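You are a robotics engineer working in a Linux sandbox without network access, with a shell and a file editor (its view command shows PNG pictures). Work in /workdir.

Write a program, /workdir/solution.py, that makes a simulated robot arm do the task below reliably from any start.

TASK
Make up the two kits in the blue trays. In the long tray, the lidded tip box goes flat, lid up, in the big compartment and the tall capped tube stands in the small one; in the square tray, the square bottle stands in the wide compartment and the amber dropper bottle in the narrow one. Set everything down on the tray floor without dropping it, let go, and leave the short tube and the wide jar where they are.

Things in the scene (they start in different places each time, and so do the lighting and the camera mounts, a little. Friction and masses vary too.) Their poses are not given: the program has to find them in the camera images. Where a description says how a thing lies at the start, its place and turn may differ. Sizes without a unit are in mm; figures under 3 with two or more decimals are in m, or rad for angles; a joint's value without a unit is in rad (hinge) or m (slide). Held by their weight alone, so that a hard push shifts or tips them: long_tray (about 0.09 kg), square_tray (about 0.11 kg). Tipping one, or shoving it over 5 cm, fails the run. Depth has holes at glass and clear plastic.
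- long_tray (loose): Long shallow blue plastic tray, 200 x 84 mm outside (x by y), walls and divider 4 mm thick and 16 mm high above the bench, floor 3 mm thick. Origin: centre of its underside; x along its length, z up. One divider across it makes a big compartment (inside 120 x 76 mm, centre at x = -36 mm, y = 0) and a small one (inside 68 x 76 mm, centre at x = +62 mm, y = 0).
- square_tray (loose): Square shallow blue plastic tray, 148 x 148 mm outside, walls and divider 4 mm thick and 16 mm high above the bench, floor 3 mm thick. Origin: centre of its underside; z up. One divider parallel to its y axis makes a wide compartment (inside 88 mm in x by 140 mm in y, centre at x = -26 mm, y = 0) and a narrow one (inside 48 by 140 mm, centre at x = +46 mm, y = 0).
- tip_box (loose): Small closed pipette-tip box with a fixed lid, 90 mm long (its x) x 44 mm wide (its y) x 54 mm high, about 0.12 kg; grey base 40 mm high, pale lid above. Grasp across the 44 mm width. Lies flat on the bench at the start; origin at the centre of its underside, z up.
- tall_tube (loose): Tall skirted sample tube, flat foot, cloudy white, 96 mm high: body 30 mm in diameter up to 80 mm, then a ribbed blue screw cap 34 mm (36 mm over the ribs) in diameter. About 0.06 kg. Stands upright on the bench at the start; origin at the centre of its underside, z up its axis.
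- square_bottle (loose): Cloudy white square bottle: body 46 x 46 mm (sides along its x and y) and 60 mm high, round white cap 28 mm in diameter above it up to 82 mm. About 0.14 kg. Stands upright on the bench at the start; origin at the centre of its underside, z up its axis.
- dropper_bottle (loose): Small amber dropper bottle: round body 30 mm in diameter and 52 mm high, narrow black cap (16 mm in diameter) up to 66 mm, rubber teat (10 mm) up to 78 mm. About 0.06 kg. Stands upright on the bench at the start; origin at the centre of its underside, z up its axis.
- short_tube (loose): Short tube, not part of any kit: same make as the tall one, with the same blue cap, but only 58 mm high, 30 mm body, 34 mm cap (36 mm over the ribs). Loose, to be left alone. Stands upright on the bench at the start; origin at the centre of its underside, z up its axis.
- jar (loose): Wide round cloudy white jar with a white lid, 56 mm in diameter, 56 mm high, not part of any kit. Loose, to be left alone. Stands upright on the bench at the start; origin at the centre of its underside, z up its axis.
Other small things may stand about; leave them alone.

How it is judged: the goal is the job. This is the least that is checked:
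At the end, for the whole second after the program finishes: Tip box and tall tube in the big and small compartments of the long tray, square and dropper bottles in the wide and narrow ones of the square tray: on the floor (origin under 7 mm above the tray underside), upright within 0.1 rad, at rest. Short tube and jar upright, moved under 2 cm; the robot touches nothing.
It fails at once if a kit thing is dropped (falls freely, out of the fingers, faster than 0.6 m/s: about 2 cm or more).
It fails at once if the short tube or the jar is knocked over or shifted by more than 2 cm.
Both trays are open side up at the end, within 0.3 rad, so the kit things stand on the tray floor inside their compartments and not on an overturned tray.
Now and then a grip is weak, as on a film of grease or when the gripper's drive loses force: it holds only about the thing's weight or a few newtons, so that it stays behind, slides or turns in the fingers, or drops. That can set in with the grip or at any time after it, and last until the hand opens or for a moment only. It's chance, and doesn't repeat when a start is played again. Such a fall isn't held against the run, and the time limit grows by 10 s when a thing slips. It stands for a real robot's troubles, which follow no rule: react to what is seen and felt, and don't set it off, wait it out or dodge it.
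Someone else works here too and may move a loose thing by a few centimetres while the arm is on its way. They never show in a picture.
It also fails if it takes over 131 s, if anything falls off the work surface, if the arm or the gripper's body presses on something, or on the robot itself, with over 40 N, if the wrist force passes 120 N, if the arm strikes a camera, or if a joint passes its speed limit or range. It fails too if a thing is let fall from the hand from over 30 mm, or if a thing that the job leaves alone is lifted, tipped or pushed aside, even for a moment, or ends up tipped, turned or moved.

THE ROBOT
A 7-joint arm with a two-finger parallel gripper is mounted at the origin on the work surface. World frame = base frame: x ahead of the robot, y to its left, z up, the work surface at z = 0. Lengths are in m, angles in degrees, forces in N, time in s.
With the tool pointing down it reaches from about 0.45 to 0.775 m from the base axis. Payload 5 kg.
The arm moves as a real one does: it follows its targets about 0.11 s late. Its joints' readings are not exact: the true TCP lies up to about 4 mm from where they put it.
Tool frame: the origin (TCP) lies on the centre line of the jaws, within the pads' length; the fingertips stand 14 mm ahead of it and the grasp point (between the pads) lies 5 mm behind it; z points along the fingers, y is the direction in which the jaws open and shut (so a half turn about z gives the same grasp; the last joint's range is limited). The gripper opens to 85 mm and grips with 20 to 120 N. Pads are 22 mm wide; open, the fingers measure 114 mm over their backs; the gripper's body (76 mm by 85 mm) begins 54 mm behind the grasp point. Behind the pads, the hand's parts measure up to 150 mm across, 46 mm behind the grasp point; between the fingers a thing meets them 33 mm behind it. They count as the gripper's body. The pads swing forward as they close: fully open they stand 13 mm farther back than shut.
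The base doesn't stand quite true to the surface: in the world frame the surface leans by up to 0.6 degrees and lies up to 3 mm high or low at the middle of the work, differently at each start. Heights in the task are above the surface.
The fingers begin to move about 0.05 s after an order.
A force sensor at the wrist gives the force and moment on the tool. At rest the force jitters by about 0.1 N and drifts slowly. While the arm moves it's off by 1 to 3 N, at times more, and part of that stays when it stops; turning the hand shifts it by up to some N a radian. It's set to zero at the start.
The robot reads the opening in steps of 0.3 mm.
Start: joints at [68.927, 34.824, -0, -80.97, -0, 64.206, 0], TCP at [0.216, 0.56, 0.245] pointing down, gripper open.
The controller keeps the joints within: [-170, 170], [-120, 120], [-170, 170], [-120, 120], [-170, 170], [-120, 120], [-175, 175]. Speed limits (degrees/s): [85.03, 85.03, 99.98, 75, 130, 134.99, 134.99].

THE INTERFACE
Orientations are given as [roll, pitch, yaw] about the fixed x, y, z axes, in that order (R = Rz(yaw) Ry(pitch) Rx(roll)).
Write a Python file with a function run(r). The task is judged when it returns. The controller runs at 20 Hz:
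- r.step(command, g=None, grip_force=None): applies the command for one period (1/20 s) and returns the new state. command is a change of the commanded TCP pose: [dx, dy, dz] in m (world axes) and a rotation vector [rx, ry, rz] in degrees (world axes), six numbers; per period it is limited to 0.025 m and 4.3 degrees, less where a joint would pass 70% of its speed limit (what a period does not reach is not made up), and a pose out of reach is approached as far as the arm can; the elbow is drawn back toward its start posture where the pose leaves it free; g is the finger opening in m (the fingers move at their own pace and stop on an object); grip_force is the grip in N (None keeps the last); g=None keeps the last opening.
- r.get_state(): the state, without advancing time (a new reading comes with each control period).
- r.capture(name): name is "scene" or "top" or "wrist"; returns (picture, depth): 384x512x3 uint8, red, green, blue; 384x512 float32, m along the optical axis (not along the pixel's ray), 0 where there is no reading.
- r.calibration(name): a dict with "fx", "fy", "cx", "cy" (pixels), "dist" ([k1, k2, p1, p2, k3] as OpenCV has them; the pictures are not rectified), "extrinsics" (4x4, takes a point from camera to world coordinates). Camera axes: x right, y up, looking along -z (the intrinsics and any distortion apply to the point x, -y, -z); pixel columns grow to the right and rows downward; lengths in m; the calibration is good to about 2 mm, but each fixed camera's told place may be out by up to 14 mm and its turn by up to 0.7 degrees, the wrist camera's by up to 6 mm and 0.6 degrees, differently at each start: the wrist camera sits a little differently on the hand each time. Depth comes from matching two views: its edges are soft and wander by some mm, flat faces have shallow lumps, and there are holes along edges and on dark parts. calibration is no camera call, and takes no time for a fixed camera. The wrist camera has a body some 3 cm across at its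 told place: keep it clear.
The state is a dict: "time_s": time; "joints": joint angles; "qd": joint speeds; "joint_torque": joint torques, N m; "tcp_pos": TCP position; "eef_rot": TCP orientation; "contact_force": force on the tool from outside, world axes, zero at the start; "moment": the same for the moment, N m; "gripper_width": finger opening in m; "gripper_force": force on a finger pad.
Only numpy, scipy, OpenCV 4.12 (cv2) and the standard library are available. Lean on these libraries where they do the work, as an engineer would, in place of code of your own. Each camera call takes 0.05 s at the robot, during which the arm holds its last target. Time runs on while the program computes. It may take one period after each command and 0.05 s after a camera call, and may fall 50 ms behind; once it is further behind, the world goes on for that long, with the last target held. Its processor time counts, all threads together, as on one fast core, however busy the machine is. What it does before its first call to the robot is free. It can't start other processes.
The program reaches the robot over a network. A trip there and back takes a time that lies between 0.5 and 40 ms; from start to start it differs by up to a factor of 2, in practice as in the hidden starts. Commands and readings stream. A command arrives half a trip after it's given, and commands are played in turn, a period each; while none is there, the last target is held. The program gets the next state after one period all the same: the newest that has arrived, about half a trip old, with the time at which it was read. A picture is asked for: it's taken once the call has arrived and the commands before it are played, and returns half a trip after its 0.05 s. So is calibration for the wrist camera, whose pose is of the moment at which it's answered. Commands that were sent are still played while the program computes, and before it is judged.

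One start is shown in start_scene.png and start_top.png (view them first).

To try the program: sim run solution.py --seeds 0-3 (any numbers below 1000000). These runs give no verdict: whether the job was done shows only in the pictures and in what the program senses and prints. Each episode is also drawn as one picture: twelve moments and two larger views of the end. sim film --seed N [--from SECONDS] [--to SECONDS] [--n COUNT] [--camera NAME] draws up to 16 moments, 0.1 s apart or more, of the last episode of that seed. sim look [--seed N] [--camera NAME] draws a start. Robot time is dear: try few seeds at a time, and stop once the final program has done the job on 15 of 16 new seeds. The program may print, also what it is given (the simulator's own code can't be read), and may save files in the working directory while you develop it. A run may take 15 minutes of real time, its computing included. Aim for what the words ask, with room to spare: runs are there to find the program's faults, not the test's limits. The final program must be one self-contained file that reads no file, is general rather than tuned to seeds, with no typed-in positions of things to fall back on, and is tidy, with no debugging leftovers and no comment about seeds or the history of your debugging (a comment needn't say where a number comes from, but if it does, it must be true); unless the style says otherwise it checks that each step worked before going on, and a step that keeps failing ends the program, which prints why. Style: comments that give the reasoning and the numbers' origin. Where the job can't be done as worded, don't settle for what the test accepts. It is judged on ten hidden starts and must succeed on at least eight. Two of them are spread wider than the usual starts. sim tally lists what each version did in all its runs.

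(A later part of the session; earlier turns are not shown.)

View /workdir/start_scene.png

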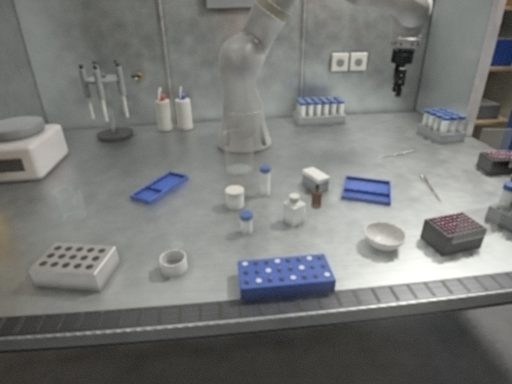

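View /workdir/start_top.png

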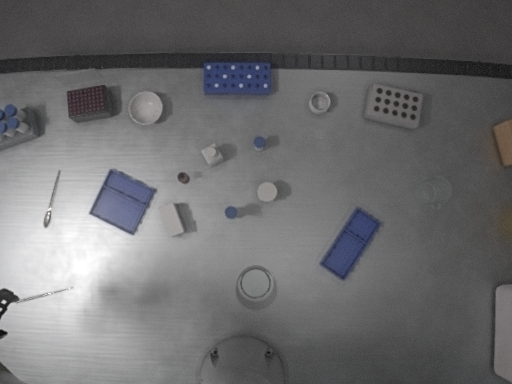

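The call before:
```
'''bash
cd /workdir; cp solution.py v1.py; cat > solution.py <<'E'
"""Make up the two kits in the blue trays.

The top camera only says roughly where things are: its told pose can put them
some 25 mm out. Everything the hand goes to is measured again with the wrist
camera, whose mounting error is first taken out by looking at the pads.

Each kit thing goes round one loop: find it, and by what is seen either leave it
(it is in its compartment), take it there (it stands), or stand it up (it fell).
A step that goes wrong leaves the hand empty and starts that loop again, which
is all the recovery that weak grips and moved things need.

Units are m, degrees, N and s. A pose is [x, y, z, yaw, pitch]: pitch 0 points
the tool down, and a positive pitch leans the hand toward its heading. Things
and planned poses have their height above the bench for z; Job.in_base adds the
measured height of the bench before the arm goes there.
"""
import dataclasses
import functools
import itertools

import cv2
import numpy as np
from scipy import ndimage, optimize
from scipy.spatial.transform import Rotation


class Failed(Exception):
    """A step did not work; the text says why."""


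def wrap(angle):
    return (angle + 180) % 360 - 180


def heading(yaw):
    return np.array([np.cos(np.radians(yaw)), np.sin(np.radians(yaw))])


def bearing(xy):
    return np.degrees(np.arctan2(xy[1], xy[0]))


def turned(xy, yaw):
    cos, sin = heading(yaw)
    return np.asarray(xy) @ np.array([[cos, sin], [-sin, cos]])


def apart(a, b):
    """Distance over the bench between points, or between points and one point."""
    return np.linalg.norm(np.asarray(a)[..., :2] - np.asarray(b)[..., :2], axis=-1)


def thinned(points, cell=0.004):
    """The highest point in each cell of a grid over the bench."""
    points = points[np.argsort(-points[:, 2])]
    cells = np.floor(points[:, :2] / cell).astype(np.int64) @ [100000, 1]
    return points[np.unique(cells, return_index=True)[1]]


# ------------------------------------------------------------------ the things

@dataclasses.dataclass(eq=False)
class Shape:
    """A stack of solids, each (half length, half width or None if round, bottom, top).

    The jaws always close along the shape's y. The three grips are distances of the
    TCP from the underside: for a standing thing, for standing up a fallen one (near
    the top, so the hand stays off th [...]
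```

        turn = (rotation(pose) * rotation(self.pose).inv()).as_rotvec(degrees=True)
        self.state = self.robot.step(np.r_[pose[:3] - self.pose[:3], turn], opening, GRIP_FORCE)
        self.pose = pose

    def wait(self, seconds, opening=None):
        for _ in range(round(seconds / DT)):
            self.step(opening=opening)

    def settle(self):
        """Wait for the arm to catch up. If it never does, a command was cut: believe the arm."""
        for _ in range(20):
            self.step()
            error = np.abs(self.measured() - self.pose)
            if error[:3].max() < 0.0004 and error[3:].max() < 0.1:
                return
        self.pose = self.measured()

    def move(self, goal, speed=0.45, opening=None, stop=None, ramp=0.3, settle=True):
        """Go to the goal; return False if stop() ended the move early.

        No joint is asked for more than 60 % of its speed, as the controller cuts at 70 %
        and does not make up what it cut. Speed builds up and dies away over `ramp`, also
        after a stop, so that a failing grip is not shaken.
        """
        if not reachable(goal):
            raise Failed("the pose %s is out of reach" % goal.round(3))
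        path = path_between(self.pose, goal)
        steps = np.diff(path, axis=0)
        joint_steps = np.abs(wrap(np.diff(joints_for(path), axis=0)))
        times = np.max([np.linalg.norm(steps[:, :3], axis=1) / speed,
                        np.linalg.norm(steps[:, 3:], axis=1) / 80,
                        np.max(joint_steps / (0.6 * SPEED_LIMITS), axis=1)], 0)
        clock = np.r_[0, np.cumsum(times + 1e-6)]
        periods = int(np.ceil(clock[-1] / DT))
        blend = max(1, min(round(ramp / DT), 2 * periods))
        start, last = self.pose, periods
        for k in itertools.count(1):
            progress = np.clip(k - np.arange(blend), 0, last).mean() / periods
            share = np.interp(progress * clock[-1], clock, np.linspace(0, 1, len(clock)))
            self.step(path_between(start, goal, [share])[0], opening)
            if stop and stop():
                last, stop, blend, stopped = min(k, last), None, blend, True
            elif k == 1:
                stopped = False
            if k >= last + blend - 1:
                break
        if settle:
            self.settle()
        return not stopped

    def descend(self, z, speed, limit):
        """Go down to z; on meeting more than `limit`, ease off and return False."""
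        readings = []
        for _ in range(2):
            self.step()
            readings.append(self.state["contact_force"][2])
        threshold = np.mean(readings) + limit
        goal = at_height(self.pose, z)
        periods = max(1, int(np.ceil(abs(self.pose[2] - z) / speed / DT)))
        # The last three periods are for the arm, which follows 0.11 s late.
        for pose in path_between(self.pose, goal, np.minimum(np.arange(1, periods + 4) / periods, 1)):
            self.step(pose)
            if self.state["contact_force"][2] > threshold:
                self.step(at_height(pose, self.state["tcp_pos"][2] + 0.0001))
                self.wait(0.2)
                return False
        return True

    def fingers(self, opening):
        self.wait(0.2, opening)
        for _ in range(25):
            before = self.width
            self.step()
            if abs(self.width - before) < 0.0004:
                return


# ---------------------------------------------------------------------- seeing

@functools.lru_cache
def pixel_rays(fx, fy, cx, cy, distortion):
    rows, cols = np.mgrid[:384, :512].astype(np.float32)
    matrix = np.array([[fx, 0, cx], [0, fy, cy], [0, 0, 1]])
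    xy = cv2.undistortPoints(np.dstack([cols, rows]).reshape(-1, 1, 2), matrix, np.array(distortion))
    xy = xy.reshape(384, 512, 2)
    return np.dstack([xy[..., 0], -xy[..., 1], -np.ones_like(cols)])


def rays_of(lens):
    return pixel_rays(lens["fx"], lens["fy"], lens["cx"], lens["cy"], tuple(lens["dist"]))


def tool_frame(state):
    frame = np.eye(4)
    frame[:3, :3] = Rotation.from_euler("xyz", state["eef_rot"], degrees=True).as_matrix()
    frame[:3, 3] = state["tcp_pos"]
    return frame


def square(size):
    return np.ones((size, size), np.uint8)


def depth_step(depth):
    """The spread of depth round each pixel; it is large on the false slopes at soft edges."""
    return cv2.dilate(depth, square(3)) - cv2.erode(np.where(depth > 0, depth, np.float32(9)), square(3))


def mount_from_pads(depths, lens, told):
    """Shift the wrist camera's told mount until the open pads are seen where they are.

    Their inner faces lie either side of y = 0 and their near edges at x = 11 mm, half
    their width. Fully open their tips are 1 mm ahead of the TCP, and the pads of this
    gripper (a Robotiq 2F-85 by its sizes) are 37.5 mm long.
    """
    clouds = []
    for depth in depths:
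        near = (depth > 0) & (depth < 0.16) & (depth_step(depth) < 0.004)
        clouds.append((rays_of(lens)[near] * depth[near, None]) @ told[:3, :3].T + told[:3, 3])
    marks = []
    for side in (1, -1):
        x, y, z = (np.vstack(clouds) * [1, side, 1]).T
        pad = (z > -0.026) & (z < -0.010) & (np.abs(y - 0.045) < 0.015) & (np.abs(x) < 0.02)
        if pad.sum() < 100:
            raise Failed("the wrist camera does not see the pads")
        edge = np.percentile(x[pad], 90)
        inward = np.abs(x - edge + 0.008) < 0.005
        face = np.median(y[pad & inward & (y < np.percentile(y[pad], 5) + 0.003)])
        root = np.percentile(z[inward & (np.abs(y - face) < 0.001) & (z > -0.046)], 3)
        marks.append([edge, side * face, root])
    mount = told.copy()
    mount[:3, 3] -= np.mean(marks, 0) - [0.011, 0, 0.001 - 0.0375]
    return mount


class View:
    """One picture as points in the world. Heights are over the bench as this picture
    shows it, which cancels the lean of the bench and of the camera alike."""

    def __init__(self, picture, depth, lens, camera, tool=None):
        self.lens, self.camera, self.depth = lens, camera, depth
        self.close = tool is not None
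        self.rays = rays_of(lens) @ camera[:3, :3].T.astype(np.float32)
        self.xyz = self.rays * depth[..., None] + camera[:3, 3].astype(np.float32)
        self.valid = depth > 0
        self.plane = self.fit_bench()
        self.height = self.xyz[..., 2] - self.bench(self.xyz[..., :2])
        # Depth noise on the bench measures 0.8 mm for the wrist camera, 3 mm for the top one.
        self.firm = self.valid & (depth_step(depth) < (0.006 if self.close else 0.02))
        self.hand = np.zeros_like(self.valid)
        if self.close:
            self.local = (self.xyz - tool[:3, 3].astype(np.float32)) @ tool[:3, :3].astype(np.float32)
            hand = self.valid & (self.local[..., 2] < FINGERTIP + 0.003) & (np.abs(self.local[..., 0]) < 0.03)
            self.hand = cv2.dilate(hand.astype(np.uint8), square(7)) > 0
        red, green, blue = cv2.split(cv2.blur(picture, (3, 3)).astype(np.float32))
        self.brightness = (red + green + blue) / 3
        # Measures 20 to 50 on caps and trays, under 10 on the bench, about 0 on the rest.
        self.blueness = blue - (red + green) / 2

    def fit_bench(self):
        p = self.xyz[::5, ::5][self.valid[::5, ::5]].astype(float)
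        p = p[(np.abs(p[:, 2]) < 0.04) & (np.abs(np.hypot(p[:, 0], p[:, 1]) - 0.55) < 0.3)]
        if len(p) < 100:
            raise Failed("the bench is not in the picture")
        rows = np.c_[p[:, :2], np.ones(len(p))]
        plane = np.array([0, 0, np.percentile(p[:, 2], 35)])
        for _ in range(6):
            miss = np.abs(p[:, 2] - rows @ plane)
            near = miss < 2.5 * np.median(miss)
            plane = np.linalg.lstsq(rows[near], p[near, 2], rcond=None)[0]
        return plane.astype(np.float32)

    def bench(self, xy):
        return xy @ self.plane[:2] + self.plane[2]

    def points(self, mask):
        return np.c_[self.xyz[mask][:, :2], self.height[mask]].astype(float)

    def at_level(self, mask, height):
        """Where the pixels' rays pass a height: places things for which there is no depth."""
        rays, eye = self.rays[mask], self.camera[:3, 3]
        reach = (self.bench(eye[:2]) + height - eye[2]) / (rays[:, 2] - rays[:, :2] @ self.plane[:2])
        return eye[:2] + rays[:, :2] * reach[:, None]

    def holes(self, size):
        """Masks of the patches without depth that are at least `size` pixels wide."""
        patches = cv2.morphologyEx((~self.valid).astype(np.uint8), cv2.MORPH_OPEN, square(size))
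        count, labels = cv2.connectedComponents(patches)
        return (labels == k for k in range(1, count))

    def sees_past(self, points):
        """The share of the points that the camera looks through (wrist lens: next to no distortion)."""
        world = np.c_[points[:, :2], points[:, 2] + self.bench(points[:, :2])]
        x, y, z = ((world - self.camera[:3, 3]) @ self.camera[:3, :3] * [1, -1, -1]).T
        col = np.round(self.lens["cx"] + self.lens["fx"] * x / z).astype(int)
        row = np.round(self.lens["cy"] + self.lens["fy"] * y / z).astype(int)
        inside = (z > 0) & (col >= 0) & (col < 512) & (row >= 0) & (row < 384)
        return np.sum(self.depth[row[inside], col[inside]] > z[inside] + 0.008) / max(len(points), 1)


def rectangle(xy):
    """Centre, length, width and heading of the smallest rectangle round the points."""
    centre, (a, b), yaw = cv2.minAreaRect(np.float32(xy[:, :2] * 1000))
    if a < b:
        a, b, yaw = b, a, yaw + 90
    return np.array(centre) / 1000, a / 1000, b / 1000, yaw


def clusters(xy, cell):
    if not len(xy):
        return []
    index = tuple(((xy - xy.min(0)) / cell).astype(int).T)
    grid = np.zeros([i.max() + 1 for i in index], bool)
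    grid[index] = True
    labels, count = ndimage.label(grid, square(3))
    return [np.flatnonzero(labels[index] == k + 1) for k in range(count)]


def recognise(points, blueness, close):
    """Name a standing thing by the height, size and colour of its top; None if nothing fits."""
    height = points[:, 2]
    top = np.percentile(height, 95)
    crown = height > top - (0.005 if close else 0.012)
    if crown.mean() > 0.7:
        top = np.median(height[crown])
    centre, long, short, yaw = rectangle(points[crown])
    # Soft edges make tops measure some 5 mm small at the wrist and up to 23 mm from the top camera.
    slack = 0.0 if close else 0.005

    def like(name, length, width, under=0.009):
        return (-0.004 - slack < top - SHAPES[name].height < FLOOR + 0.004 + slack
                and all(-under - 4 * slack < miss < 0.009 + slack for miss in (long - length, short - width)))

    def standing(name, yaw=0.0):
        return Thing(name, SHAPES[name], np.r_[centre, top - SHAPES[name].height], yaw)

    if np.median(blueness[crown]) > 9:
        return next((standing(name) for name in ("tall_tube", "short_tube") if like(name, 0.035, 0.035)), None)
    if like("tip_box", 0.090, 0.044) and long > 0.068:
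        return standing("tip_box", yaw)
    if like("jar", 0.056, 0.056, 0.012):
        return standing("jar")
    if top < 0.06:
        return None
    body = rectangle(points[height > 0.045])[1]
    if 0.033 < body < 0.062 and like("square_bottle", 0.028, 0.028):
        # The cap hides part of the shoulder, so its turn comes from the corners that are seen.
        shoulder = thinned(points[np.abs(top - 0.020 - height) < 0.008], 0.002)[:, :2] - centre
        overhang = [np.sum(np.clip(np.abs(turned(shoulder, -a)).max(1) - 0.019, 0, 0.008) ** 2) for a in range(90)]
        return standing("square_bottle", float(np.argmin(overhang)))
    # The amber glass gives no depth: cap and teat are all there is of the dropper bottle.
    if body < 0.024 and -0.005 - 2 * slack < top - SHAPES["dropper_bottle"].height < FLOOR + 0.004:
        return standing("dropper_bottle")
    return None


def find_things(view):
    """The standing things with a name, and blobs for all else higher than a tray."""
    radius = np.hypot(view.xyz[..., 0], view.xyz[..., 1])
    mask = (view.firm & ~view.hand & (view.height > RIM + 0.006) & (view.height < 0.125)
            & (radius > 0.25) & (radius < 0.9) & (view.xyz[..., 0] > 0))
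    points, blueness = view.points(mask), view.blueness[mask]
    things, blobs = [], []
    for member in clusters(points[:, :2], 0.003 if view.close else 0.005):
        if len(member) >= (25 if view.close else 4):
            thing = recognise(points[member], blueness[member], view.close)
            if thing and np.hypot(*thing.xy) < 0.82:
                things.append(thing)
            else:
                blobs.append(Blob(points[member]))
    return things, blobs


def fit_shape(name, shape, points, yaw, lean):
    """Fit a shape to points from a rough turn; returns the mean miss and the thing."""
    rolls = bool(shape.symmetry)
    start = Thing(name, shape, np.zeros(3), yaw, lean)
    foot = np.r_[rectangle(points)[0] - start.xy, points[:, 2].max() - start.top]

    def placed(p):
        return Thing(name, shape, foot + p[:3], yaw + p[3], lean + p[4], rolls * p[5])

    def misses(p):
        # The faint pull to the start settles what a single flat face leaves open.
        return np.r_[placed(p).distance(points), p * [0.1, 0.1, 0.01, 1e-5, 1e-5, 5e-5]]

    fit = optimize.least_squares(misses, np.zeros(6), loss="soft_l1", f_scale=0.002,
                                 x_scale=[0.001] * 3 + [1] * 3, max_nfev=12)
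    thing = placed(fit.x)
    return np.abs(thing.distance(points)).mean(), thing


def fit_fallen(name, blob, view):
    """The thing, lying or leaning, that best explains a blob; None if it is something else."""
    points = thinned(blob.points, 0.002)
    _, long, short, yaw = rectangle(points)
    if not (0.03 < long < 0.115 and 0.012 < short < 0.075):
        return None
    points = points[::len(points) // 150 + 1]
    starts = [(SHAPES[name], yaw + turn, lean) for turn in (0, 180) for lean in (15, 55, 90)]
    if name == "square_bottle":
        starts += [(SHAPES[name], yaw + turn, 15) for turn in (90, 270)]
    if name == "tip_box":
        starts.append((BOX_ON_SIDE, yaw, 90))
    options = []
    for start in starts:
        miss, thing = fit_shape(name, start[0], points, *start[1:])
        # It rests on the bench, a tray's floor or its rim, and fills what the camera takes for solid.
        afloat = min(abs(thing.bottom - level) for level in (0, FLOOR, RIM))
        if miss < 0.0016 and afloat < 0.005 and abs(thing.roll) < 25 and view.sees_past(thing.core) < 0.08:
            covered = np.divide(rectangle(thing.outline)[1:3], (long, short))
            if covered.max() < 1.7:
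                options.append((miss + 0.1 * afloat + 2e-5 * abs(thing.roll), thing))
    if not options:
        return None
    thing = min(options, key=lambda option: option[0])[1]
    if thing.lean < 0:
        thing = dataclasses.replace(thing, yaw=thing.yaw + 180, lean=-thing.lean, roll=-thing.roll)
    if thing.shape is SHAPES["tip_box"] and thing.lean > FALLEN:
        thing = lid_forward(thing, view)
    return thing


def lid_forward(box, view):
    """A box on its end fits either way round; the lid is the paler 14 mm of its upper face."""
    mask = view.firm & (view.height > box.top - 0.03)
    points, brightness = view.points(mask), view.brightness[mask]
    x, y, z = box.turn.apply(points - box.foot, inverse=True).T
    face = (np.abs(x + box.shape.half_length) < 0.004) & (np.abs(y) < 0.018)
    lid, base = (brightness[face & (np.abs(z - middle) < 0.005)] for middle in (0.046, 0.008))
    if not len(lid) or not len(base) or np.median(lid) > np.median(base):
        return box
    return Thing(box.name, box.shape, box.point([0, 0, box.shape.height]), box.yaw + 180, 180 - box.lean, box.roll)


def find_lying_dropper(view):
    """A lying dropper bottle is a hole in the depth with a dark cap at one end."""
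    shape = SHAPES["dropper_bottle"]
    dark = view.brightness < 0.6 * np.median(view.brightness[view.firm & ~view.hand])
    solid = view.points(view.firm & ~view.hand & dark & (view.blueness < 6)
                        & (view.height > 0.008) & (view.height < 0.07))
    for hole in view.holes(9):
        centre, long, short, _ = rectangle(view.at_level(hole, 0.015))
        cap = solid[apart(solid, centre) < 0.06]
        if not (0.04 < long < 0.08 and 0.02 < short < 0.045) or len(cap) < 25:
            continue
        # The cap's axis lies 8 mm under its top; the body's middle is at least a radius up.
        cap_level = np.percentile(cap[:, 2], 90) - 0.008
        body_level = max(0.015, (cap_level + 0.018) / 2)
        centre = rectangle(view.at_level(hole, body_level))[0]
        axis = cap[:, :2].mean(0) - centre
        if 0.02 < np.linalg.norm(axis) < 0.05:
            lean = np.degrees(np.arccos(np.clip((cap_level - body_level) / 0.033, -1, 1)))
            thing = Thing("dropper_bottle", shape, np.r_[centre, body_level], bearing(axis), lean)
            return dataclasses.replace(thing, foot=thing.point([0, 0, -0.026]))
    return None


def find_trays(view):
    """Low blue rectangles of the right size. Glare pales a tray, so several thresholds are tried."""
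    low = ~view.valid | (np.abs(view.height) < RIM + 0.008)
    blueness = view.blueness - np.median(view.blueness[low])
    best = {}
    for threshold in (5, 8, 12, 18):
        xy = view.at_level(low & (blueness > threshold), RIM / 2)
        xy = xy[(np.abs(np.hypot(*xy.T) - 0.6) < 0.32) & (xy[:, 0] > 0)]
        for member in clusters(xy, 0.004):
            if len(member) < 500:
                continue
            centre, long, short, yaw = rectangle(xy[member])
            for name, (hx, hy, _) in TRAYS.items():
                miss = abs(long - 2 * hx) + abs(short - 2 * hy)
                if miss < best.get(name, (0.05,))[0]:
                    best[name] = miss, Tray(name, centre, yaw)
    return {name: tray for name, (_, tray) in best.items()}


def find_glass(view, known):
    """Glassware shows only as holes. Its height is guessed from its width, as for a beaker."""
    glass = []
    for hole in view.holes(5):
        xy = view.at_level(hole, 0.0)
        centre, _, short, _ = rectangle(xy)
        if np.hypot(*centre) < 0.9 and all(apart(centre, other.xy) > 0.04 for other in known):
            glass.append(Blob(np.c_[xy, np.full(len(xy), min(1.5 * short, 0.14))]))
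    return glass


def fit_tray(view, guess, turns):
    """Fit a tray's walls and divider to the depth, within 76 mm of the guess and at the given
    turns from it. None unless enough wall is seen in both directions to fix its place."""
    name, cell, half, reach = guess.name, 0.002, 57, 38
    near = np.abs(view.xyz[..., :2] - guess.xy.astype(np.float32)).max(-1) < (half + reach) * cell
    # Walls are so thin that their depth reads low: anything over half their height counts.
    walls = view.points(near & view.valid & (view.height > RIM / 2) & (view.height < RIM + 0.005))[:, :2]
    flat = view.points(near & view.firm & (view.height < FLOOR + 0.002))[:, :2]
    evidence = np.zeros([2 * (half + reach) + 1] * 2, np.float32)
    for xy, weight in ((flat, -0.5), (walls, 1.0)):
        evidence[tuple((np.round((xy - guess.xy) / cell).astype(int) + half + reach).T)] = weight
    grid = np.dstack(np.mgrid[-half:half + 1, -half:half + 1]) * cell
    matches = []
    for yaw in guess.yaw + turns:
        template = np.exp(-(wall_distance(name, turned(grid, -yaw)) / WALL) ** 2).astype(np.float32)
        _, score, _, (col, row) = cv2.minMaxLoc(cv2.matchTemplate(evidence, template, cv2.TM_CCORR))
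        matches.append((score, *(guess.xy + (np.array([row, col]) - reach) * cell), yaw))
    score, *start = max(matches)
    if score < 100:
        return None

    def misses(p):
        return wall_distance(name, turned(walls - p[:2], -p[2]))

    walls = walls[misses(np.array(start)) < 2 * WALL][::2]
    fit = optimize.least_squares(misses, start, loss="soft_l1", f_scale=0.002,
                                 x_scale=[0.001, 0.001, 1], max_nfev=12).x
    local = turned(walls - fit[:2], -fit[2])[misses(fit) < 0.003]
    lengthwise = np.abs(local[:, 1]) > TRAYS[name][1] - 2 * WALL
    seen = [0.005 * len(np.unique(np.round(local[mask] / bins), axis=0))
            for mask, bins in ((lengthwise, [0.005, 0.05]), (~lengthwise, [0.05, 0.005]))]
    return Tray(name, fit[:2], fit[2]) if min(seen) > 0.055 else None


@dataclasses.dataclass
class Hold:
    """How a thing sits in the fingers. The pads centre and square it, so it can only
    slide in their plane and turn about the line between them."""
    name: str
    shape: Shape
    foot: np.ndarray            # in the tool frame
    lean: float                 # its lean while the tool's pitch is 0
    width: float = 0.0

    def at(self, pose):
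        """The thing as it is with the hand at a pose."""
        return Thing(self.name, self.shape, pose[:3] + rotation(pose).apply(self.foot), pose[3], pose[4] + self.lean)

    def resting(self, xy, floor, yaw, lean=0.0):
        """The pose that has the thing touch a floor with its middle over xy."""
        pose = pose_of(xy, 0.0, yaw, lean - self.lean)
        thing = self.at(pose)
        return pose_of(2 * xy - thing.xy, floor - thing.bottom, yaw, pose[4])

    def measured(self, view):
        """The hold refitted to the thing's profile midway between the pads, if that is in sight."""
        x, y, z = np.moveaxis(view.local, -1, 0)
        mask = (view.firm & (np.abs(y) < 0.005) & (np.abs(x) < 0.075) & (z > -0.045) & (z < 0.1)
                & (view.height > RIM + 0.004))
        points = view.local[mask].astype(float)
        points = points[::len(points) // 200 + 1]

        def shifted(p):
            foot = Rotation.from_euler("y", -p[2], degrees=True).apply(self.foot) + [p[0], 0, p[1]]
            return dataclasses.replace(self, foot=foot, lean=self.lean + p[2])

        def distances(p):
            # At this pose the world's axes are the tool's, with y and z reversed.
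            return shifted(p).at(np.zeros(5)).distance(points * [1, -1, -1])

        def misses(p):
            return np.r_[distances(p), p * [0.5, 0.02, 2e-4]]

        if len(points) < 40:
            return self
        starts = np.array([(0, slide, turn) for slide in np.arange(0, 0.05, 0.006) for turn in range(-45, 46, 15)])
        costs = [np.minimum(np.abs(distances(p)), 0.006).mean() + 0.005 * p[1] + 1e-5 * abs(p[2]) for p in starts]
        fit = optimize.least_squares(misses, starts[np.argmin(costs)], loss="cauchy", f_scale=0.002,
                                     x_scale=[0.001, 0.001, 1], max_nfev=15).x
        return shifted(fit) if np.mean(np.abs(distances(fit)) < 0.002) > 0.4 else self


# -------------------------------------------------------------------- planning

def clearance(pose, opening, obstacles):
    """The least gap between the obstacles and the hand on its way down to a pose and up again."""
    obstacles = obstacles[apart(obstacles, pose) < (0.13 if abs(pose[4]) < 10 else 0.25)]
    if abs(pose[4]) >= 10:
        # A leaning hand can get under an obstacle's top, so the tops are drawn down as columns.
        tops = thinned(obstacles, 0.006)
        obstacles = np.vstack([tops - [0, 0, drop] for drop in np.arange(0, 0.13, 0.015)])
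        obstacles = obstacles[obstacles[:, 2] > pose[2] - 0.03]
    # Boxes from the task's sizes, each running back from its front face: centre x, y, half size x, y, front z.
    parts = np.array([[0, 0, 0.012, opening / 2 + 0.015, FINGERTIP],    # fingers and the space between
                      [0, 0, 0.018, opening / 2 + 0.024, -0.025],       # knuckles
                      [0, 0, 0.020, 0.075, -0.045],                     # linkage
                      [0, 0, 0.043, 0.043, -0.057],                     # body
                      [0.070, 0.012, 0.022, 0.022, -0.106],             # camera, with room for its mount's error
                      [0, 0, 0.080, 0.080, -0.190]])                    # wrist (a generous guess)
    local = (obstacles - pose[:3]) @ rotation(pose).as_matrix()
    beyond = np.concatenate([np.abs(local[:, None, :2] - parts[:, :2]) - parts[:, 2:4],
                             local[:, None, 2:] - parts[:, 4:]], axis=2)
    return np.sqrt((np.maximum(beyond, 0) ** 2).sum(2).min(initial=1.0))


def room_round(thing, obstacles):
    """The least gap, seen from above, between a thing and the obstacles."""
    obstacles = obstacles[apart(obstacles, thing.xy) < 0.12]
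    return apart(thinned(obstacles, 0.006)[:, None], thinned(thing.points, 0.008)).min(initial=0.07)


@dataclasses.dataclass
class Plan:
    pose: np.ndarray
    opening: float
    gap: float = 0.0


SAFE_GAP, LEAST_GAP = 0.006, 0.0015     # things are located to about 1.5 mm


def best_plan(tiers, obstacles, glass, start):
    """The roomiest plan, from the first tier that has a safe one; None if all would touch."""
    obstacles = obstacles[obstacles[:, 2] > FLOOR]
    tall = np.vstack([obstacles[obstacles[:, 2] > RIM], glass])
    best, best_score = None, -np.inf
    for tier in tiers:
        for plan in tier:
            if not reachable(plan.pose, at_height(plan.pose, TRAVEL + 0.03)):
                continue
            plan.gap = clearance(plan.pose, plan.opening, obstacles)
            # A safe gap counts most, then distance from anything tall, a wide opening, and little turning.
            score = (5 * min(plan.gap, SAFE_GAP) + min(clearance(plan.pose, plan.opening, tall), 0.025)
                     + 0.4 * plan.opening - 4e-5 * abs(plan.pose[3] - start[3])
                     - 2e-5 * abs(plan.pose[3] - bearing(plan.pose)))
            if plan.gap >= LEAST_GAP and score > best_score:
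                best, best_score = plan, score
        if best and best.gap >= SAFE_GAP:
            break
    return best


def standing_grasps(thing, start):
    """Tiers of grasps on a thing that stands or leans a little."""
    shape = thing.shape
    if thing.lean > 4:
        turns = [(thing.yaw, thing.lean), (thing.yaw + 180, -thing.lean)]
    elif shape.symmetry:
        turns = [(thing.yaw + turn, 0) for turn in range(0, 360, shape.symmetry)]
    else:
        turns = [(start[3] + turn, 0) for turn in range(0, 360, 15)]

    def grasps(slides, rises, pitches, spares):
        for (yaw, lean), slide, rise, pitch, spare in itertools.product(turns, slides, rises, pitches, spares):
            point = thing.point([slide, 0, shape.grip + rise])
            yield Plan(pose_of(point, point[2], yaw, lean + pitch), shape.width + spare)

    yield grasps([0], [0], [0], [0.030, 0.016])
    # Among close neighbours: open less, grip higher, and on the box off its middle.
    yield grasps([-0.015, 0, 0.015] if shape.half_length > 0.03 else [0], [0, 0.006], [0], [0.016, 0.010])
    # At the edge of the reach: lean the hand.
    yield grasps([0], [0.002], [-20, 20], [0.016])


def fallen_grasps(thing, turning):
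    """Tiers of grasps on a fallen thing. To stand it up, the hand leans half the angle one way
    now and half the other way after, camera uppermost; to shift it, the hand points down."""
    shape = thing.shape
    upper = -max(shape.half_length - 0.020, 0)
    if turning:
        turns, lowest = [(thing.yaw + 180, -thing.lean / 2)], 0.021     # a pad's corner is 18 mm down at 45 degrees
        places = [(shape.end_grip, 0)]
    else:
        turns, lowest = [(thing.yaw, 0), (thing.yaw + 180, 0)], FINGERTIP + 0.003
        places = itertools.product(shape.middle_grip + np.array([0, -0.014, 0.014]), (0, 0.012))
    for along, rise in places:
        point = thing.point([upper, 0, along])
        z = max(point[2] + rise, thing.bottom + lowest)
        yield [Plan(pose_of(point, z, yaw, pitch), shape.width + spare)
               for yaw, pitch in turns for spare in (0.026, 0.012)]


# --------------------------------------------------------------------- the job

class Job:
    def __init__(self, robot):
        self.robot = robot
        self.arm = Arm(robot)
        self.things, self.trays = {}, {}
        self.clutter, self.blobs = [], []       # nameless things: from the top camera, from the last look
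        self.glass = np.empty((0, 3))
        self.view = self.hold = None
        self.lens = robot.calibration("wrist")
        told = np.linalg.inv(tool_frame(self.arm.state)) @ self.lens["extrinsics"]
        self.mount = mount_from_pads([robot.capture("wrist")[1] for _ in range(3)], self.lens, told)

    def say(self, text):
        print("%5.1f s  %s" % (self.arm.state["time_s"], text))

    # What is where

    def survey(self):
        """Find everything roughly from above, then the trays exactly, dividers included."""
        lens = self.robot.calibration("top")
        for _ in range(3):
            self.view = View(*self.robot.capture("top"), lens, lens["extrinsics"])
            self.trays.update(find_trays(self.view))
            if len(self.trays) == len(TRAYS):
                break
        else:
            raise Failed("the top camera does not show both trays")
        things, blobs = find_things(self.view)
        # Of two that go by one name, the one nearer the middle of the reach is believed.
        for thing in sorted(things, key=lambda t: abs(np.hypot(*t.xy) - 0.6)):
            if self.things.setdefault(thing.name, thing) is not thing:
                blobs.append(Blob(thing.points))
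        glass = find_glass(self.view, things + blobs)
        rough, shifts = dict(self.things), []
        self.view = None
        for guess in sorted(self.trays.values(), key=lambda tray: apart(tray.xy, self.arm.pose)):
            # The outline leaves open which way round a tray lies; the divider tells.
            ways = np.arange(0, 360, 180 if guess.name == "long_tray" else 90)
            shifts.append(self.inspect(guess.name, np.add.outer(ways, np.arange(-16, 17, 4)).ravel()).xy - guess.xy)
        # The top camera's error is much the same all over, so the trays' offset corrects the rest.
        shift = np.r_[np.mean(shifts, 0), 0]
        for name, thing in rough.items():
            if self.things[name] is thing:
                self.things[name] = dataclasses.replace(thing, foot=thing.foot + shift)
        self.clutter = [Blob(blob.outline + shift) for blob in blobs]
        self.glass = np.vstack([self.glass] + [blob.outline + shift for blob in glass])

    def inspect(self, name, turns=np.arange(-24, 25, 4)):
        """Look at a whole tray with the empty hand."""
        xy = self.trays[name].xy
        for z, turn in ((0.24, 0), (0.28, 50), (0.20, -50)):
            self.travel(self.viewpoint(xy, bearing(xy) + turn, z), opening=OPEN)
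            self.look()
            if self.refit(name, turns):
                return self.trays[name]
        raise Failed("the wrist camera does not find the %s" % name)

    def refit(self, name, turns=np.arange(-24, 25, 4)):
        tray = fit_tray(self.view, self.trays[name], turns)
        if tray:
            self.trays[name] = tray
        return tray

    def snap(self):
        tool = tool_frame(self.arm.state)
        self.view = View(*self.robot.capture("wrist"), self.lens, tool @ self.mount, tool)
        if self.hold:
            self.hold = self.hold.measured(self.view)

    def look(self):
        """Bring what is known up to date with a wrist picture; returns the things seen standing."""
        self.snap()
        things, self.blobs = find_things(self.view)
        if self.hold:
            held = self.held()
            things = [thing for thing in things if thing.name != held.name]
            self.blobs = [blob for blob in self.blobs if np.median(held.distance(blob.outline)) > 0.01]
        for thing in self.things.values():
            thing.gone = thing.gone or self.view.sees_past(thing.core) > 0.5
        fresh = {thing.name: thing for thing in things}
        self.things.update(fresh)
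        self.clutter = [blob for blob in self.clutter if self.view.sees_past(blob.outline) < 0.8
                        and all(apart(blob.xy, thing.xy) > 0.035 for thing in things)]
        return fresh

    def find_fallen(self, name):
        if name == "dropper_bottle":
            return find_lying_dropper(self.view)
        others = [t for t in self.things.values() if t.name != name and not t.gone]
        for blob in sorted(self.blobs, key=lambda b: apart(b.xy, self.arm.pose)):
            if all(np.median(other.distance(blob.outline)) > 0.006 for other in others):
                thing = fit_fallen(name, blob, self.view)
                if thing:
                    return thing
        return None

    def spot(self, name, pose):
        self.travel(pose, opening=OPEN)
        thing = self.look().get(name) or self.find_fallen(name)
        if thing:
            self.things[name] = thing
        return thing

    def search(self, name):
        """Look from high up: where it was last, at nameless things, then all over the reach."""
        last = self.things[name].xy if name in self.things else None
        places = [] if last is None else [(last, self.arm.pose[3]), (last, self.arm.pose[3] + 70)]
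        hints = [blob.xy for blob in self.clutter if 0.38 < np.hypot(*blob.xy) < 0.79 and last is None]
        sweep = [radius * heading(angle) for radius in (0.48, 0.66) for angle in range(-50, 51, 25)]
        for group in (hints, sweep):
            places += [(xy, bearing(xy)) for xy in sorted(group, key=lambda xy: apart(xy, self.arm.pose))]
        for xy, yaw in places:
            if self.spot(name, self.viewpoint(xy, yaw, 0.30)):
                return
        raise Failed("it is nowhere to be seen")

    def locate(self, name):
        """Measure a thing from close by, with the hand already turned as it will grasp."""
        for attempt in range(2):
            if attempt or name not in self.things or self.things[name].gone:
                self.search(name)
            thing = self.things[name]
            plan = None if self.done(name) or thing.lean > FALLEN else self.plan(standing_grasps(thing, self.arm.pose), thing)
            yaw = plan.pose[3] if plan else self.arm.pose[3]
            if self.spot(name, self.viewpoint(thing.xy, yaw, TRAVEL if thing.lean < FALLEN else 0.18)):
                break
        else:
            # Glare can spoil the close view of a thing that was just seen well from higher up.
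            if self.things[name].gone:
                raise Failed("it does not stay where it was seen")
        for tray in list(self.trays.values()):
            if apart(tray.xy, self.things[name].xy) < 0.12:
                self.refit(tray.name)
        return self.things[name]

    def done(self, name):
        return name in self.things and self.trays[KIT[name][0]].holds(self.things[name])

    def obstacles(self, target=None):
        """The tops of everything but the target and what is in the hand."""
        things = [t for t in self.things.values() if not t.gone and not (target and t.name == target.name)]
        blobs = [blob for blob in self.blobs + self.clutter
                 if target is None or np.median(target.distance(blob.outline)) > 0.008]
        return np.vstack([item.outline for item in things + blobs + list(self.trays.values())])

    def plan(self, tiers, target=None):
        return best_plan(tiers, self.obstacles(target), self.glass, self.arm.pose)

    # Getting about

    def bench(self, pose):
        return float(self.view.bench(pose[:2])) if self.view else 0.0

    def in_base(self, pose, above=0.0):
        return at_height(pose, pose[2] + self.bench(pose) + above)

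    def over_bench(self):
        pose = self.arm.measured()
        return at_height(pose, pose[2] - self.bench(pose))

    def held(self):
        return self.hold.at(self.over_bench())

    def viewpoint(self, xy, yaw, z):
        """A pose with xy 45 mm toward the camera from the TCP, clear of the fingers in the picture."""
        for inward, turn, back in itertools.product((0, 0.04, 0.08, 0.16), (0, 40, -40, 180), (0.045, 0.02)):
            place = xy - back * heading(yaw + turn) + np.sign(0.6 - np.hypot(*xy)) * inward * heading(bearing(xy))
            pose = pose_of(place, z, yaw + turn)
            if reachable(pose, at_height(pose, z + 0.04)):
                return pose
        raise Failed("there is no view of %s within reach" % xy.round(3))

    def travel(self, goal, speed=0.45, opening=None, stop=None, settle=True):
        """Go over to the goal, no lower than its z and high enough for all near the way.

        A held thing clears what is under it by 35 mm, about as far as it can slide and still
        be held. The way is taken 110 mm wide on each side: 75 mm of hand, and 35 mm for a
        thing that has been moved since it was seen.
        """
        path = path_between(self.arm.pose, goal, np.linspace(0, 1, 13))
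        below = FINGERTIP
        if self.hold:
            below = max(below, *(pose[2] - self.hold.at(pose).bottom for pose in path[::3]))
        tops = np.vstack([self.obstacles(), self.glass] + [t.outline for t in self.things.values()])
        width = 0.11 if np.abs(path[:, 4]).max() < 10 else 0.16
        top = tops[apart(tops[:, None], path).min(1) < width, 2].max(initial=RIM)
        z = max(goal[2], top + 0.035 + below) + self.bench(goal)
        if self.arm.pose[2] < z - 0.012 and not self.arm.move(at_height(self.arm.pose, z), 0.25, stop=stop, settle=False):
            return False
        return self.arm.move(at_height(goal, z), speed, opening, stop, settle=settle)

    # Taking and putting

    def slid_out(self):
        return self.arm.width < self.hold.width - 0.004

    def grip_fails(self):
        return self.slid_out() or self.arm.state["gripper_force"] < 0.4 * GRIP_FORCE

    def pick(self, thing, plan):
        """Grasp a thing and lift it just enough to see that it comes along."""
        arm, pose = self.arm, plan.pose
        self.travel(at_height(pose, self.over_bench()[2] - 0.03), opening=plan.opening, settle=False)
        # It may have been moved since it was measured: check with the fingertips over it and again round it.
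        arm.move(self.in_base(at_height(pose, thing.top + FINGERTIP + 0.012)), 0.15)
        again = self.look().get(thing.name, thing)
        if apart(again.xy, thing.xy) > 0.007 or self.view.sees_past(thing.core) > 0.1:
            raise Failed("it has moved")
        obstacles = self.obstacles(thing)
        if clearance(pose, plan.opening, obstacles[obstacles[:, 2] > FLOOR]) < LEAST_GAP / 3:
            raise Failed("something is in the way of the fingers")
        if not arm.descend(self.in_base(pose)[2], 0.07, 8):
            raise Failed("the hand met something on its way down")
        arm.settle()
        self.snap()
        if self.view.sees_past(thing.core) > 0.1:
            raise Failed("it is not between the fingers")

        arm.fingers(0.0)
        if abs(arm.width - thing.shape.width) > 0.007:
            width = arm.width
            arm.fingers(plan.opening)
            raise Failed("the fingers closed to %.0f mm" % (1000 * width))
        foot = rotation(pose).apply(thing.foot - pose[:3], inverse=True) * [1, 0, 1]
        lean = thing.lean * np.cos(np.radians(thing.yaw - pose[3])) - pose[4]
        self.hold = Hold(thing.name, thing.shape, foot, lean, arm.width)
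        self.snap()
        self.things[thing.name] = dataclasses.replace(thing, gone=True)

        before = self.hold
        arm.move(at_height(arm.pose, arm.pose[2] + 0.012), 0.08)
        self.snap()
        if self.grip_fails() or np.linalg.norm(self.hold.foot - before.foot) > 0.005:
            raise Failed("the grip is weak (%.0f N, slid %.0f mm)" % (
                arm.state["gripper_force"], 1000 * np.linalg.norm(self.hold.foot - before.foot)))

    def lower(self, floor):
        """Lower the held thing until it rests; returns how far above the floor it came to a stop.

        Contact is stiff, about 60 N a mm as measured, so the last 3 mm go at 5 mm/s. A weak
        grip lets the thing slide instead of pushing back: then the camera tells.
        """
        arm = self.arm
        for _ in range(3):
            z = arm.pose[2] - (self.held().bottom - floor)
            free = arm.descend(min(z + 0.003, arm.pose[2]), 0.04, 4) and arm.descend(z - 0.004, 0.005, 2.5)
            self.snap()
            gap = self.held().bottom - floor
            if not free or gap < 0.001 or self.slid_out():
                break
        return gap

    def release(self):
        self.things[self.hold.name] = self.held()
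        self.arm.fingers(self.arm.width + 0.016)
        self.hold = None
        self.rise()

    def rise(self):
        self.arm.move(at_height(self.arm.pose, max(self.arm.pose[2], TRAVEL + self.bench(self.arm.pose))),
                      0.25, settle=False)

    def plan_place(self, yaw=None):
        """Plan to set the held thing in its compartment, at a given yaw or the best one."""
        hold, tray = self.hold, self.trays[KIT[self.hold.name][0]]
        if abs(hold.lean) < 2.5:
            # Within the measurement's error, and far less than a thing rights by itself.
            hold = dataclasses.replace(hold, lean=0.0)
        centre = tray.compartment(hold.name)
        yaws = tray.yaw + np.arange(0, 360, hold.shape.symmetry or 30)
        if yaw is not None:
            yaws = yaws[np.abs(wrap(yaws - yaw)) <= (hold.shape.symmetry or 30) / 2]
        # Off the compartment's middle only if need be, and never within 8 mm of a wall.
        play = np.subtract(KIT[hold.name][2], (hold.shape.half_length, hold.shape.width / 2)) - 0.008
        offsets = [np.zeros((1, 2)), turned(play * list(itertools.product((-1, 0, 1), repeat=2)), tray.yaw)]
        obstacles = self.obstacles()
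        tall = obstacles[obstacles[:, 2] > RIM]

        def plans(offsets):
            for offset, angle in itertools.product(offsets, yaws):
                pose = hold.resting(centre + offset, FLOOR, angle)
                if room_round(hold.at(pose), tall) > 0.002:
                    yield Plan(pose, hold.width + 0.016)

        plan = self.plan(map(plans, offsets)) if abs(hold.lean) < 45 else None
        if plan is None:
            raise Failed("there is no clear way into its compartment")
        return plan.pose

    def place(self):
        """Carry the held thing to its compartment and set it down there."""
        arm, tray = self.arm, KIT[self.hold.name][0]
        pose = self.plan_place()
        if not self.travel(self.viewpoint(pose[:2], pose[3], pose[2] + 0.075), 0.35, stop=self.grip_fails):
            raise Failed("the grip failed on the way")
        self.look()
        if not self.refit(tray):
            raise Failed("the %s is not where it was" % tray)
        pose = self.plan_place()
        # Stop 17 mm over the rim and look again, until neither the tray nor the hold has changed.
        for _ in range(4):
            if apart(arm.pose, pose) > 0.008 or abs(arm.pose[4] - pose[4]) > 6:
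                self.travel(at_height(pose, pose[2] + 0.05), 0.2, stop=self.slid_out, settle=False)
            if self.slid_out() or not arm.move(self.in_base(pose, 0.030), 0.2, stop=self.slid_out):
                raise Failed("it slid out of the fingers over the tray")
            self.look()
            self.refit(tray)
            before, pose = pose, self.plan_place(pose[3])
            if apart(before, pose) < 0.003 and np.abs(before - pose)[3:].max() < 3:
                break
        else:
            raise Failed("it does not keep still over its compartment")
        if self.lower(FLOOR) > 0.006 and not self.slid_out():
            raise Failed("it came down on something above the tray's floor")
        self.release()

    def plan_aside(self, lean):
        """Plan to put the held thing, at a lean, on the nearest bench with room to grasp it again."""
        hold, obstacles = self.hold, np.vstack([self.obstacles(), self.glass])
        above, here = at_height(self.arm.pose, TRAVEL + 0.03), self.held().xy
        spots = here + np.mgrid[-10:11, -10:11].reshape(2, -1).T * 0.025
        spots = spots[(np.abs(np.hypot(*spots.T) - 0.59) < 0.14) & (spots[:, 0] > 0.25)]
        room = np.array([apart(obstacles, xy).min() for xy in spots]) - hold.shape.half_length
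        wanted = 0.04 if lean == 0 else 0.07
        costs = apart(spots, here) + 5 * np.maximum(wanted - room, 0)
        for xy in spots[np.argsort(costs)[:40]]:
            # A hand can lean far only across the arm; along it, the reach ends.
            across = bearing(xy) + np.array([90, -90, 65, -65, 115, -115])
            yaws = across if lean or abs(hold.lean) > FALLEN else np.r_[above[3], across]
            for yaw in sorted(yaws, key=lambda angle: abs(pose_of(xy, 0, angle)[3] - above[3])):
                pose = hold.resting(xy, 0.0, yaw, lean)
                thing = hold.at(pose)
                if (reachable(pose, path_between(above, at_height(pose, above[2]))[::5])
                        and room_round(thing, obstacles) > 0.01
                        and clearance(pose, hold.width + 0.016, obstacles[obstacles[:, 2] > FLOOR]) > SAFE_GAP
                        and (lean == 0 or self.plan_standing_up(dataclasses.replace(
                            thing, yaw=thing.yaw + 180 * (lean < 0), lean=90.0)))):
                    return pose
        return None

    def plan_standing_up(self, thing):
        plan = self.plan(fallen_grasps(thing, turning=True), thing)
        return plan if plan and plan.gap >= SAFE_GAP / 2 else None

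    def put_aside(self):
        """Put the held thing on free bench: upright if the hand can lean that far, else lying
        where and how it can be stood up next."""
        for _ in range(3):
            lean = self.hold.lean
            pose = self.plan_aside(0) if abs(lean) < 55 else None
            if pose is None and abs(lean) > 35:
                pose = self.plan_aside(90 * np.sign(lean))
            if pose is None:
                raise Failed("there is no free place to put it")
            if not (self.travel(at_height(pose, pose[2] + 0.05), 0.25, stop=self.slid_out, settle=False)
                    and self.arm.move(self.in_base(pose, 0.025), 0.2, stop=self.slid_out)):
                raise Failed("it slid out of the fingers")
            self.look()
            # Things may have been moved, and it may have turned in the fingers, on the way here.
            if room_round(self.held(), self.obstacles()) > 0.003 and abs(self.hold.lean - lean) < 8:
                break
        self.lower(0.0)
        self.release()

    def empty_hand(self):
        """After a failed step: set down whatever is still held, and get the hand up."""
        for _ in range(3):
            if not self.hold:
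                break
            # Long enough for the fingers to shut, if there is nothing between them any more.
            self.arm.wait(0.35)
            self.arm.settle()
            if self.arm.width < 0.004:
                self.say("the %s has slipped out of the fingers" % self.hold.name)
                self.things[self.hold.name] = dataclasses.replace(self.held(), gone=True)
                self.hold = None
                break
            self.hold.width = self.arm.width
            self.look()
            start = self.things[self.hold.name]
            try:
                if apart(self.held().xy, start.xy) < 0.01 and self.held().bottom < start.bottom + 0.03:
                    self.lower(start.bottom)
                    self.release()
                else:
                    self.put_aside()
            except Failed as why:
                self.say("%s: %s" % (self.hold.name if self.hold else "the hand", why))
        if self.hold:
            raise Failed("the %s cannot be set down anywhere" % self.hold.name)
        self.rise()

    # The whole of it

    def advance(self, name):
        """Do the next step for one kit thing; returns True once it is seen in its compartment."""
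        thing = self.locate(name)
        if self.done(name):
            return True
        if thing.lean > FALLEN:
            self.say("the %s has fallen over" % name)
            plan = self.plan_standing_up(thing) or self.plan(fallen_grasps(thing, turning=False), thing)
        else:
            plan = self.plan(standing_grasps(thing, self.arm.pose), thing)
        if plan is None:
            raise Failed("no grasp is within reach and clear of its neighbours")
        self.pick(thing, plan)
        if thing.lean > FALLEN:
            self.put_aside()
        else:
            self.place()
        return False

    def next_thing(self, waiting, failures):
        """A thing that has fallen or is lost comes first, as it may lie in the others' way;
        then the first with room for the fingers, as taking it may free the rest."""
        def urgency(name):
            thing = self.things.get(name)
            if thing is None or thing.gone or thing.lean > FALLEN or self.done(name):
                return 0 if failures[name] < 3 else 3
            plan = self.plan(standing_grasps(thing, self.arm.pose), thing)
            return 1 if plan and plan.gap >= SAFE_GAP and failures[name] < 3 else 2 if plan else 3

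        ranks = {}
        for name in waiting:
            ranks[name] = urgency(name)
            if ranks[name] <= 1:
                break
        return min(ranks, key=ranks.get)

    def run(self):
        self.survey()
        steps, failures = dict.fromkeys(KIT, 0), dict.fromkeys(KIT, 0)
        waiting = list(KIT)
        while waiting:
            name = self.next_thing(waiting, failures)
            waiting.sort(key=lambda other: other != name)
            steps[name] += 1
            try:
                if self.advance(name):
                    self.say("the %s is in its compartment" % name)
                    waiting.remove(name)
            except Failed as why:
                self.say("%s: %s" % (name, why))
                failures[name] += 1
                self.empty_hand()
                if failures[name] == 5:
                    raise Failed("five steps with the %s failed, the last because %s" % (name, why))
            if steps[name] == 12 and name in waiting:
                raise Failed("the %s does not stay where it is put" % name)
            if not waiting:
                # A later step, or someone else, may have disturbed what was done earlier.
                for tray in sorted(self.trays.values(), key=lambda t: apart(t.xy, self.arm.pose)):
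                    self.inspect(tray.name)
                waiting = [other for other in KIT if not self.done(other)]


def run(r):
    try:
        job = Job(r)
        job.run()
    except Failed as why:
        print("Stopped with the kits unfinished: %s." % why)
    else:
        job.say("both kits are made up")
E
python3 - <<'E'
s=open('/workdir/solution.py').read()
old=s[s.index("        start, last = self.pose, periods\n"):s.index("        if settle:\n            self.settle()\n        return not stopped")]
new='''        start, last, stopped, k = self.pose, periods, False, 0
        while k < last + blend - 1:
            k += 1
            progress = np.clip(k - np.arange(blend), 0, last).mean() / periods
            share = np.interp(progress * clock[-1], clock, np.linspace(0, 1, len(clock)))
            self.step(path_between(start, goal, [share])[0], opening)
            if stop and not stopped and stop():
                last, stopped = min(k, last), True
'''
open('/workdir/solution.py','w').write(s.replace(old,new))
E
cat > dev.py <<'E'
import sys, pickle, os, traceback, zlib, numpy as np
sys.path.insert(0,'/workdir')
import solution
class Rec:
    def __init__(s,r): s.r=r; s.log=[]; s.caps=[]; s.cal={}; s.st=None
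    def get_state(s): s.st=s.r.get_state(); return s.st
    def step(s,c,g=None,f=None): s.st=s.r.step(c,g,f); s.log.append((c,g,s.st)); return s.st
    def capture(s,n): x=s.r.capture(n); s.caps.append((n,s.st,x)); return x
    def calibration(s,n): s.cal[n]=s.r.calibration(n); return s.cal[n]
def run(r,main=None):
    R=Rec(r)
    try: (main or solution.run)(R)
    except Exception: print(traceback.format_exc())
    finally:
        tag='%04d'%(int(abs(R.cal['top']['extrinsics'][0,3])*1e7)%10000); print('REC',tag)
        for k in range(0,len(R.caps),25): pickle.dump(R.caps[k:k+25],open('/workdir/data/c%s_%d.pkl'%(tag,k//25),'wb'))
        pickle.dump((R.log,len(R.caps),R.cal),open('/workdir/data/r%s.pkl'%tag,'wb'))
E
sed -i "s|^        told=np.linalg.inv(tool_frame(s.caps|        if isinstance(s.caps,int): s.caps=sum((pickle.load(open('/workdir/data/c%s_%d.pkl'%(tag,k//25),'rb')) for k in range(0,s.caps,25)),[])\n&|" rec.py
cat > t3.py <<'E'
from rec import *
import glob,time
for f in sorted(glob.glob('data/r*.pkl')):
    r=R(f[6:10]);v=r.view(3);t0=time.time();th,bl=find_things(v);tr=find_trays(v);g=find_glass(v,th+bl)
    print(f,sorted(t.name[:5] for t in th),list(tr),[(b.xy.round(2),b.points[0,2].round(2)) for b in g],round(time.time()-t0,2))
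    for i,(n,st,_) in enumerate(r.caps):
        if st['gripper_force']>1 and f[6:10] in('6447','9257'):
            w=st['gripper_width'];name='dropper_bottle' if w<.031 else 'tall_tube' if w<.04 else 'tip_box' if w<.044 else 'square_bottle'
            sh=SHAPES[name];t0=time.time();v=r.view(i);h=Hold(name,sh,np.array([0,0,sh.grip]),0.).measured(v)
            print('   ',i,name,(h.foot-[0,0,sh.grip])*1000,round(h.lean,1),round(time.time()-t0,3))
E
OMP_NUM_THREADS=1 python3 t3.py
```

```text
data/r2191.pkl ['dropp', 'jar', 'short', 'squar', 'tall_', 'tip_b'] ['long_tray', 'square_tray'] [(array([ 0.73, -0.22]), np.float64(0.04)), (array([ 0.56, -0.59]), np.float64(0.1)), (array([ 0.55, -0.53]), np.float64(0.07)), (array([0.13, 0.76]), np.float64(0.05)), (array([0.1 , 0.73]), np.float64(0.02)), (array([0.09, 0.78]), np.float64(0.01))] 0.06
data/r4990.pkl ['dropp', 'jar', 'short', 'squar', 'tall_', 'tip_b'] ['square_tray', 'long_tray'] [(array([ 0.72, -0.23]), np.float64(0.04)), (array([ 0.56, -0.6 ]), np.float64(0.1)), (array([ 0.54, -0.54]), np.float64(0.07)), (array([0.21, 0.72]), np.float64(0.05)), (array([0.03, 0.02]), np.float64(0.02))] 0.05
data/r5290.pkl ['dropp', 'jar', 'short', 'squar', 'tall_', 'tip_b'] ['square_tray', 'long_tray'] [(array([ 0.72, -0.22]), np.float64(0.04)), (array([ 0.24, -0.17]), np.float64(0.07)), (array([0.21, 0.72]), np.float64(0.02)), (array([0.17, 0.74]), np.float64(0.02)), (array([0.14, 0.75]), np.float64(0.03)), (array([-0.08,  0.69]), np.float64(0.01))] 0.05
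data/r5413.pkl ['dropp', 'jar', 'short', 'squar', 'tall_', 'tip_b'] ['square_tray', 'long_tray'] [(array([ 0.73, -0.22]), np.float64(0.04)), (array([ 0.56, -0.6 ]), np.float64(0.1)), (array([ 0.55, -0.53]), np.float64(0.07)), (array([ 0.25, -0.17]), np.float64(0.07)), (array([0.15, 0.77]), np.float64(0.02)), (array([0.11, 0.77]), np.float64(0.01)), (array([0.11, 0.73]), np.float64(0.02)), (array([0.07, 0.77]), np.float64(0.03))] 0.05
data/r6358.pkl ['jar', 'short', 'squar', 'tall_', 'tip_b'] ['square_tray', 'long_tray'] [(array([ 0.71, -0.22]), np.float64(0.04)), (array([ 0.55, -0.59]), np.float64(0.11)), (array([ 0.54, -0.53]), np.float64(0.07)), (array([ 0.25, -0.03]), np.float64(0.14)), (array([0.27, 0.02]), np.float64(0.02)), (array([ 0.24, -0.17]), np.float64(0.07)), (array([0.2 , 0.73]), np.float64(0.03)), (array([ 0.21, -0.2 ]), np.float64(0.02)), (array([0.15, 0.74]), np.float64(0.01)), (array([0.11, 0.72]), np.float64(0.02)), (array([0.01, 0.75]), np.float64(0.01))] 0.06
data/r6447.pkl ['dropp', 'jar', 'short', 'squar', 'tall_', 'tip_b'] ['long_tray', 'square_tray'] [(array([ 0.72, -0.23]), np.float64(0.04)), (array([ 0.55, -0.6 ]), np.float64(0.1)), (array([ 0.54, -0.54]), np.float64(0.06)), (array([0.23, 0.73]), np.float64(0.02)), (array([ 0.24, -0.18]), np.float64(0.08)), (array([ 0.21, -0.2 ]), np.float64(0.02)), (array([0.12, 0.75]), np.float64(0.01)), (array([0.01, 0.03]), np.float64(0.02)), (array([-0.06,  0.69]), np.float64(0.02)), (array([-0.08,  0.67]), np.float64(0.01))] 0.06
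    9 tall_tube [-0.1799  0.      0.6007] -0.0 0.041
    10 tall_tube [-0.5485  0.      0.6718] 0.2 0.048
    11 tall_tube [0.2036 0.     0.6339] -0.4 0.045
    12 tall_tube [-1.5748  0.      3.6115] 0.8 0.05
    13 tall_tube [-2.3283  0.      3.5552] 1.4 0.033
    14 tall_tube [-1.3511  0.      3.6038] 0.6 0.034
    19 square_bottle [0.9538 0.     1.771 ] -0.8 0.041
    20 square_bottle [0.9418 0.     1.6644] -0.9 0.039
    21 square_bottle [0.9808 0.     1.5776] -0.9 0.04
    22 square_bottle [1.0279 0.     1.6551] -1.0 0.041
    23 square_bottle [0.9279 0.     1.7474] -0.9 0.04
    24 square_bottle [1.1127 0.     1.6721] -1.0 0.042
    29 dropper_bottle [0.4425 0.     1.176 ] -0.2 0.041
    30 dropper_bottle [ 1.3082  0.     13.1842] -1.0 0.039
    31 dropper_bottle [ 1.3581  0.     14.3704] -0.9 0.042
    32 dropper_bottle [ 3.178   0.     14.1951] -2.5 0.046
    33 dropper_bottle [-45.9804   0.      -6.6047] 45.8 0.049
    34 dropper_bottle [-46.4853   0.     -11.673 ] 49.2 0.05
    39 tip_box [-1.0731  0.      0.4296] 0.1 0.033
    40 tip_box [-1.2283  0.      0.3769] 0.6 0.032
    41 tip_box [-1.1926  0.      0.4811] 0.4 0.032
    42 tip_box [-0.9241  0.      0.4537] 0.2 0.034
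    43 tip_box [-0.8974  0.      0.5159] 0.1 0.032
    44 tip_box [-0.8776  0.      0.4265] -0.1 0.031
data/r7107.pkl ['dropp', 'jar', 'short', 'squar', 'tall_', 'tip_b'] ['long_tray', 'square_tray'] [(array([ 0.72, -0.22]), np.float64(0.05)), (array([ 0.55, -0.58]), np.float64(0.13)), (array([ 0.25, -0.04]), np.float64(0.14)), (array([ 0.25, -0.18]), np.float64(0.07)), (array([0.2 , 0.73]), np.float64(0.02)), (array([0.1 , 0.73]), np.float64(0.03)), (array([0.08, 0.77]), np.float64(0.02)), (array([0.03, 0.76]), np.float64(0.04)), (array([-0.05,  0.66]), np.float64(0.02))] 0.06
data/r9257.pkl ['dropp', 'jar', 'short', 'squar', 'tall_', 'tip_b'] ['square_tray', 'long_tray'] [(array([ 0.71, -0.24]), np.float64(0.04)), (array([ 0.24, -0.19]), np.float64(0.08)), (array([0.23, 0.71]), np.float64(0.02)), (array([0.18, 0.72]), np.float64(0.05)), (array([0.18, 0.78]), np.float64(0.02)), (array([0.12, 0.74]), np.float64(0.03)), (array([-0.02,  0.73]), np.float64(0.01))] 0.05
    9 tall_tube [-0.2889  0.     -0.2243] -0.1 0.046
    10 tall_tube [-0.4713  0.     -0.186 ] 0.1 0.042
    11 tall_tube [-0.5176  0.     -0.3201] 0.1 0.042
    12 tall_tube [-0.1562  0.     -0.2781] -0.1 0.043
    13 tall_tube [-0.0066  0.     -0.2097] -0.3 0.041
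    14 tall_tube [-0.0262  0.     -0.1262] -0.3 0.044
    19 square_bottle [0.9693 0.     0.3798] -0.8 0.046
    20 square_bottle [0.8171 0.     0.4814] -0.7 0.05
    21 square_bottle [0.5231 0.     0.4684] -0.4 0.064
    22 square_bottle [1.1498 0.     0.2397] -1.0 0.048
    23 square_bottle [0.7988 0.     0.3522] -0.7 0.051
    24 square_bottle [1.1364 0.     0.3258] -1.0 0.049
    29 dropper_bottle [-0.3525  0.      0.0275] 0.3 0.049
    30 dropper_bottle [-0.654   0.      0.0562] 0.6 0.056
    31 dropper_bottle [0.6666 0.     0.1258] -0.8 0.048
    32 dropper_bottle [-0.4735  0.      0.0616] 0.3 0.045
    33 dropper_bottle [-42.9281   0.     -18.7045] 43.2 0.071
    34 dropper_bottle [-5.5959  0.     -4.4589] 4.6 0.06
    39 tip_box [ 0.0765  0.     -0.3455] 0.4 0.04
    40 tip_box [ 0.1751  0.     -0.189 ] 0.2 0.05
    41 tip_box [ 0.0326  0.     -0.2612] 0.4 0.044
    42 tip_box [ 0.0777  0.     -0.1462] 0.2 0.038
    43 tip_box [ 0.      0.     -0.1976] 0.3 0.043
    44 tip_box [ 0.3049  0.     -0.0779] 0.2 0.043
```

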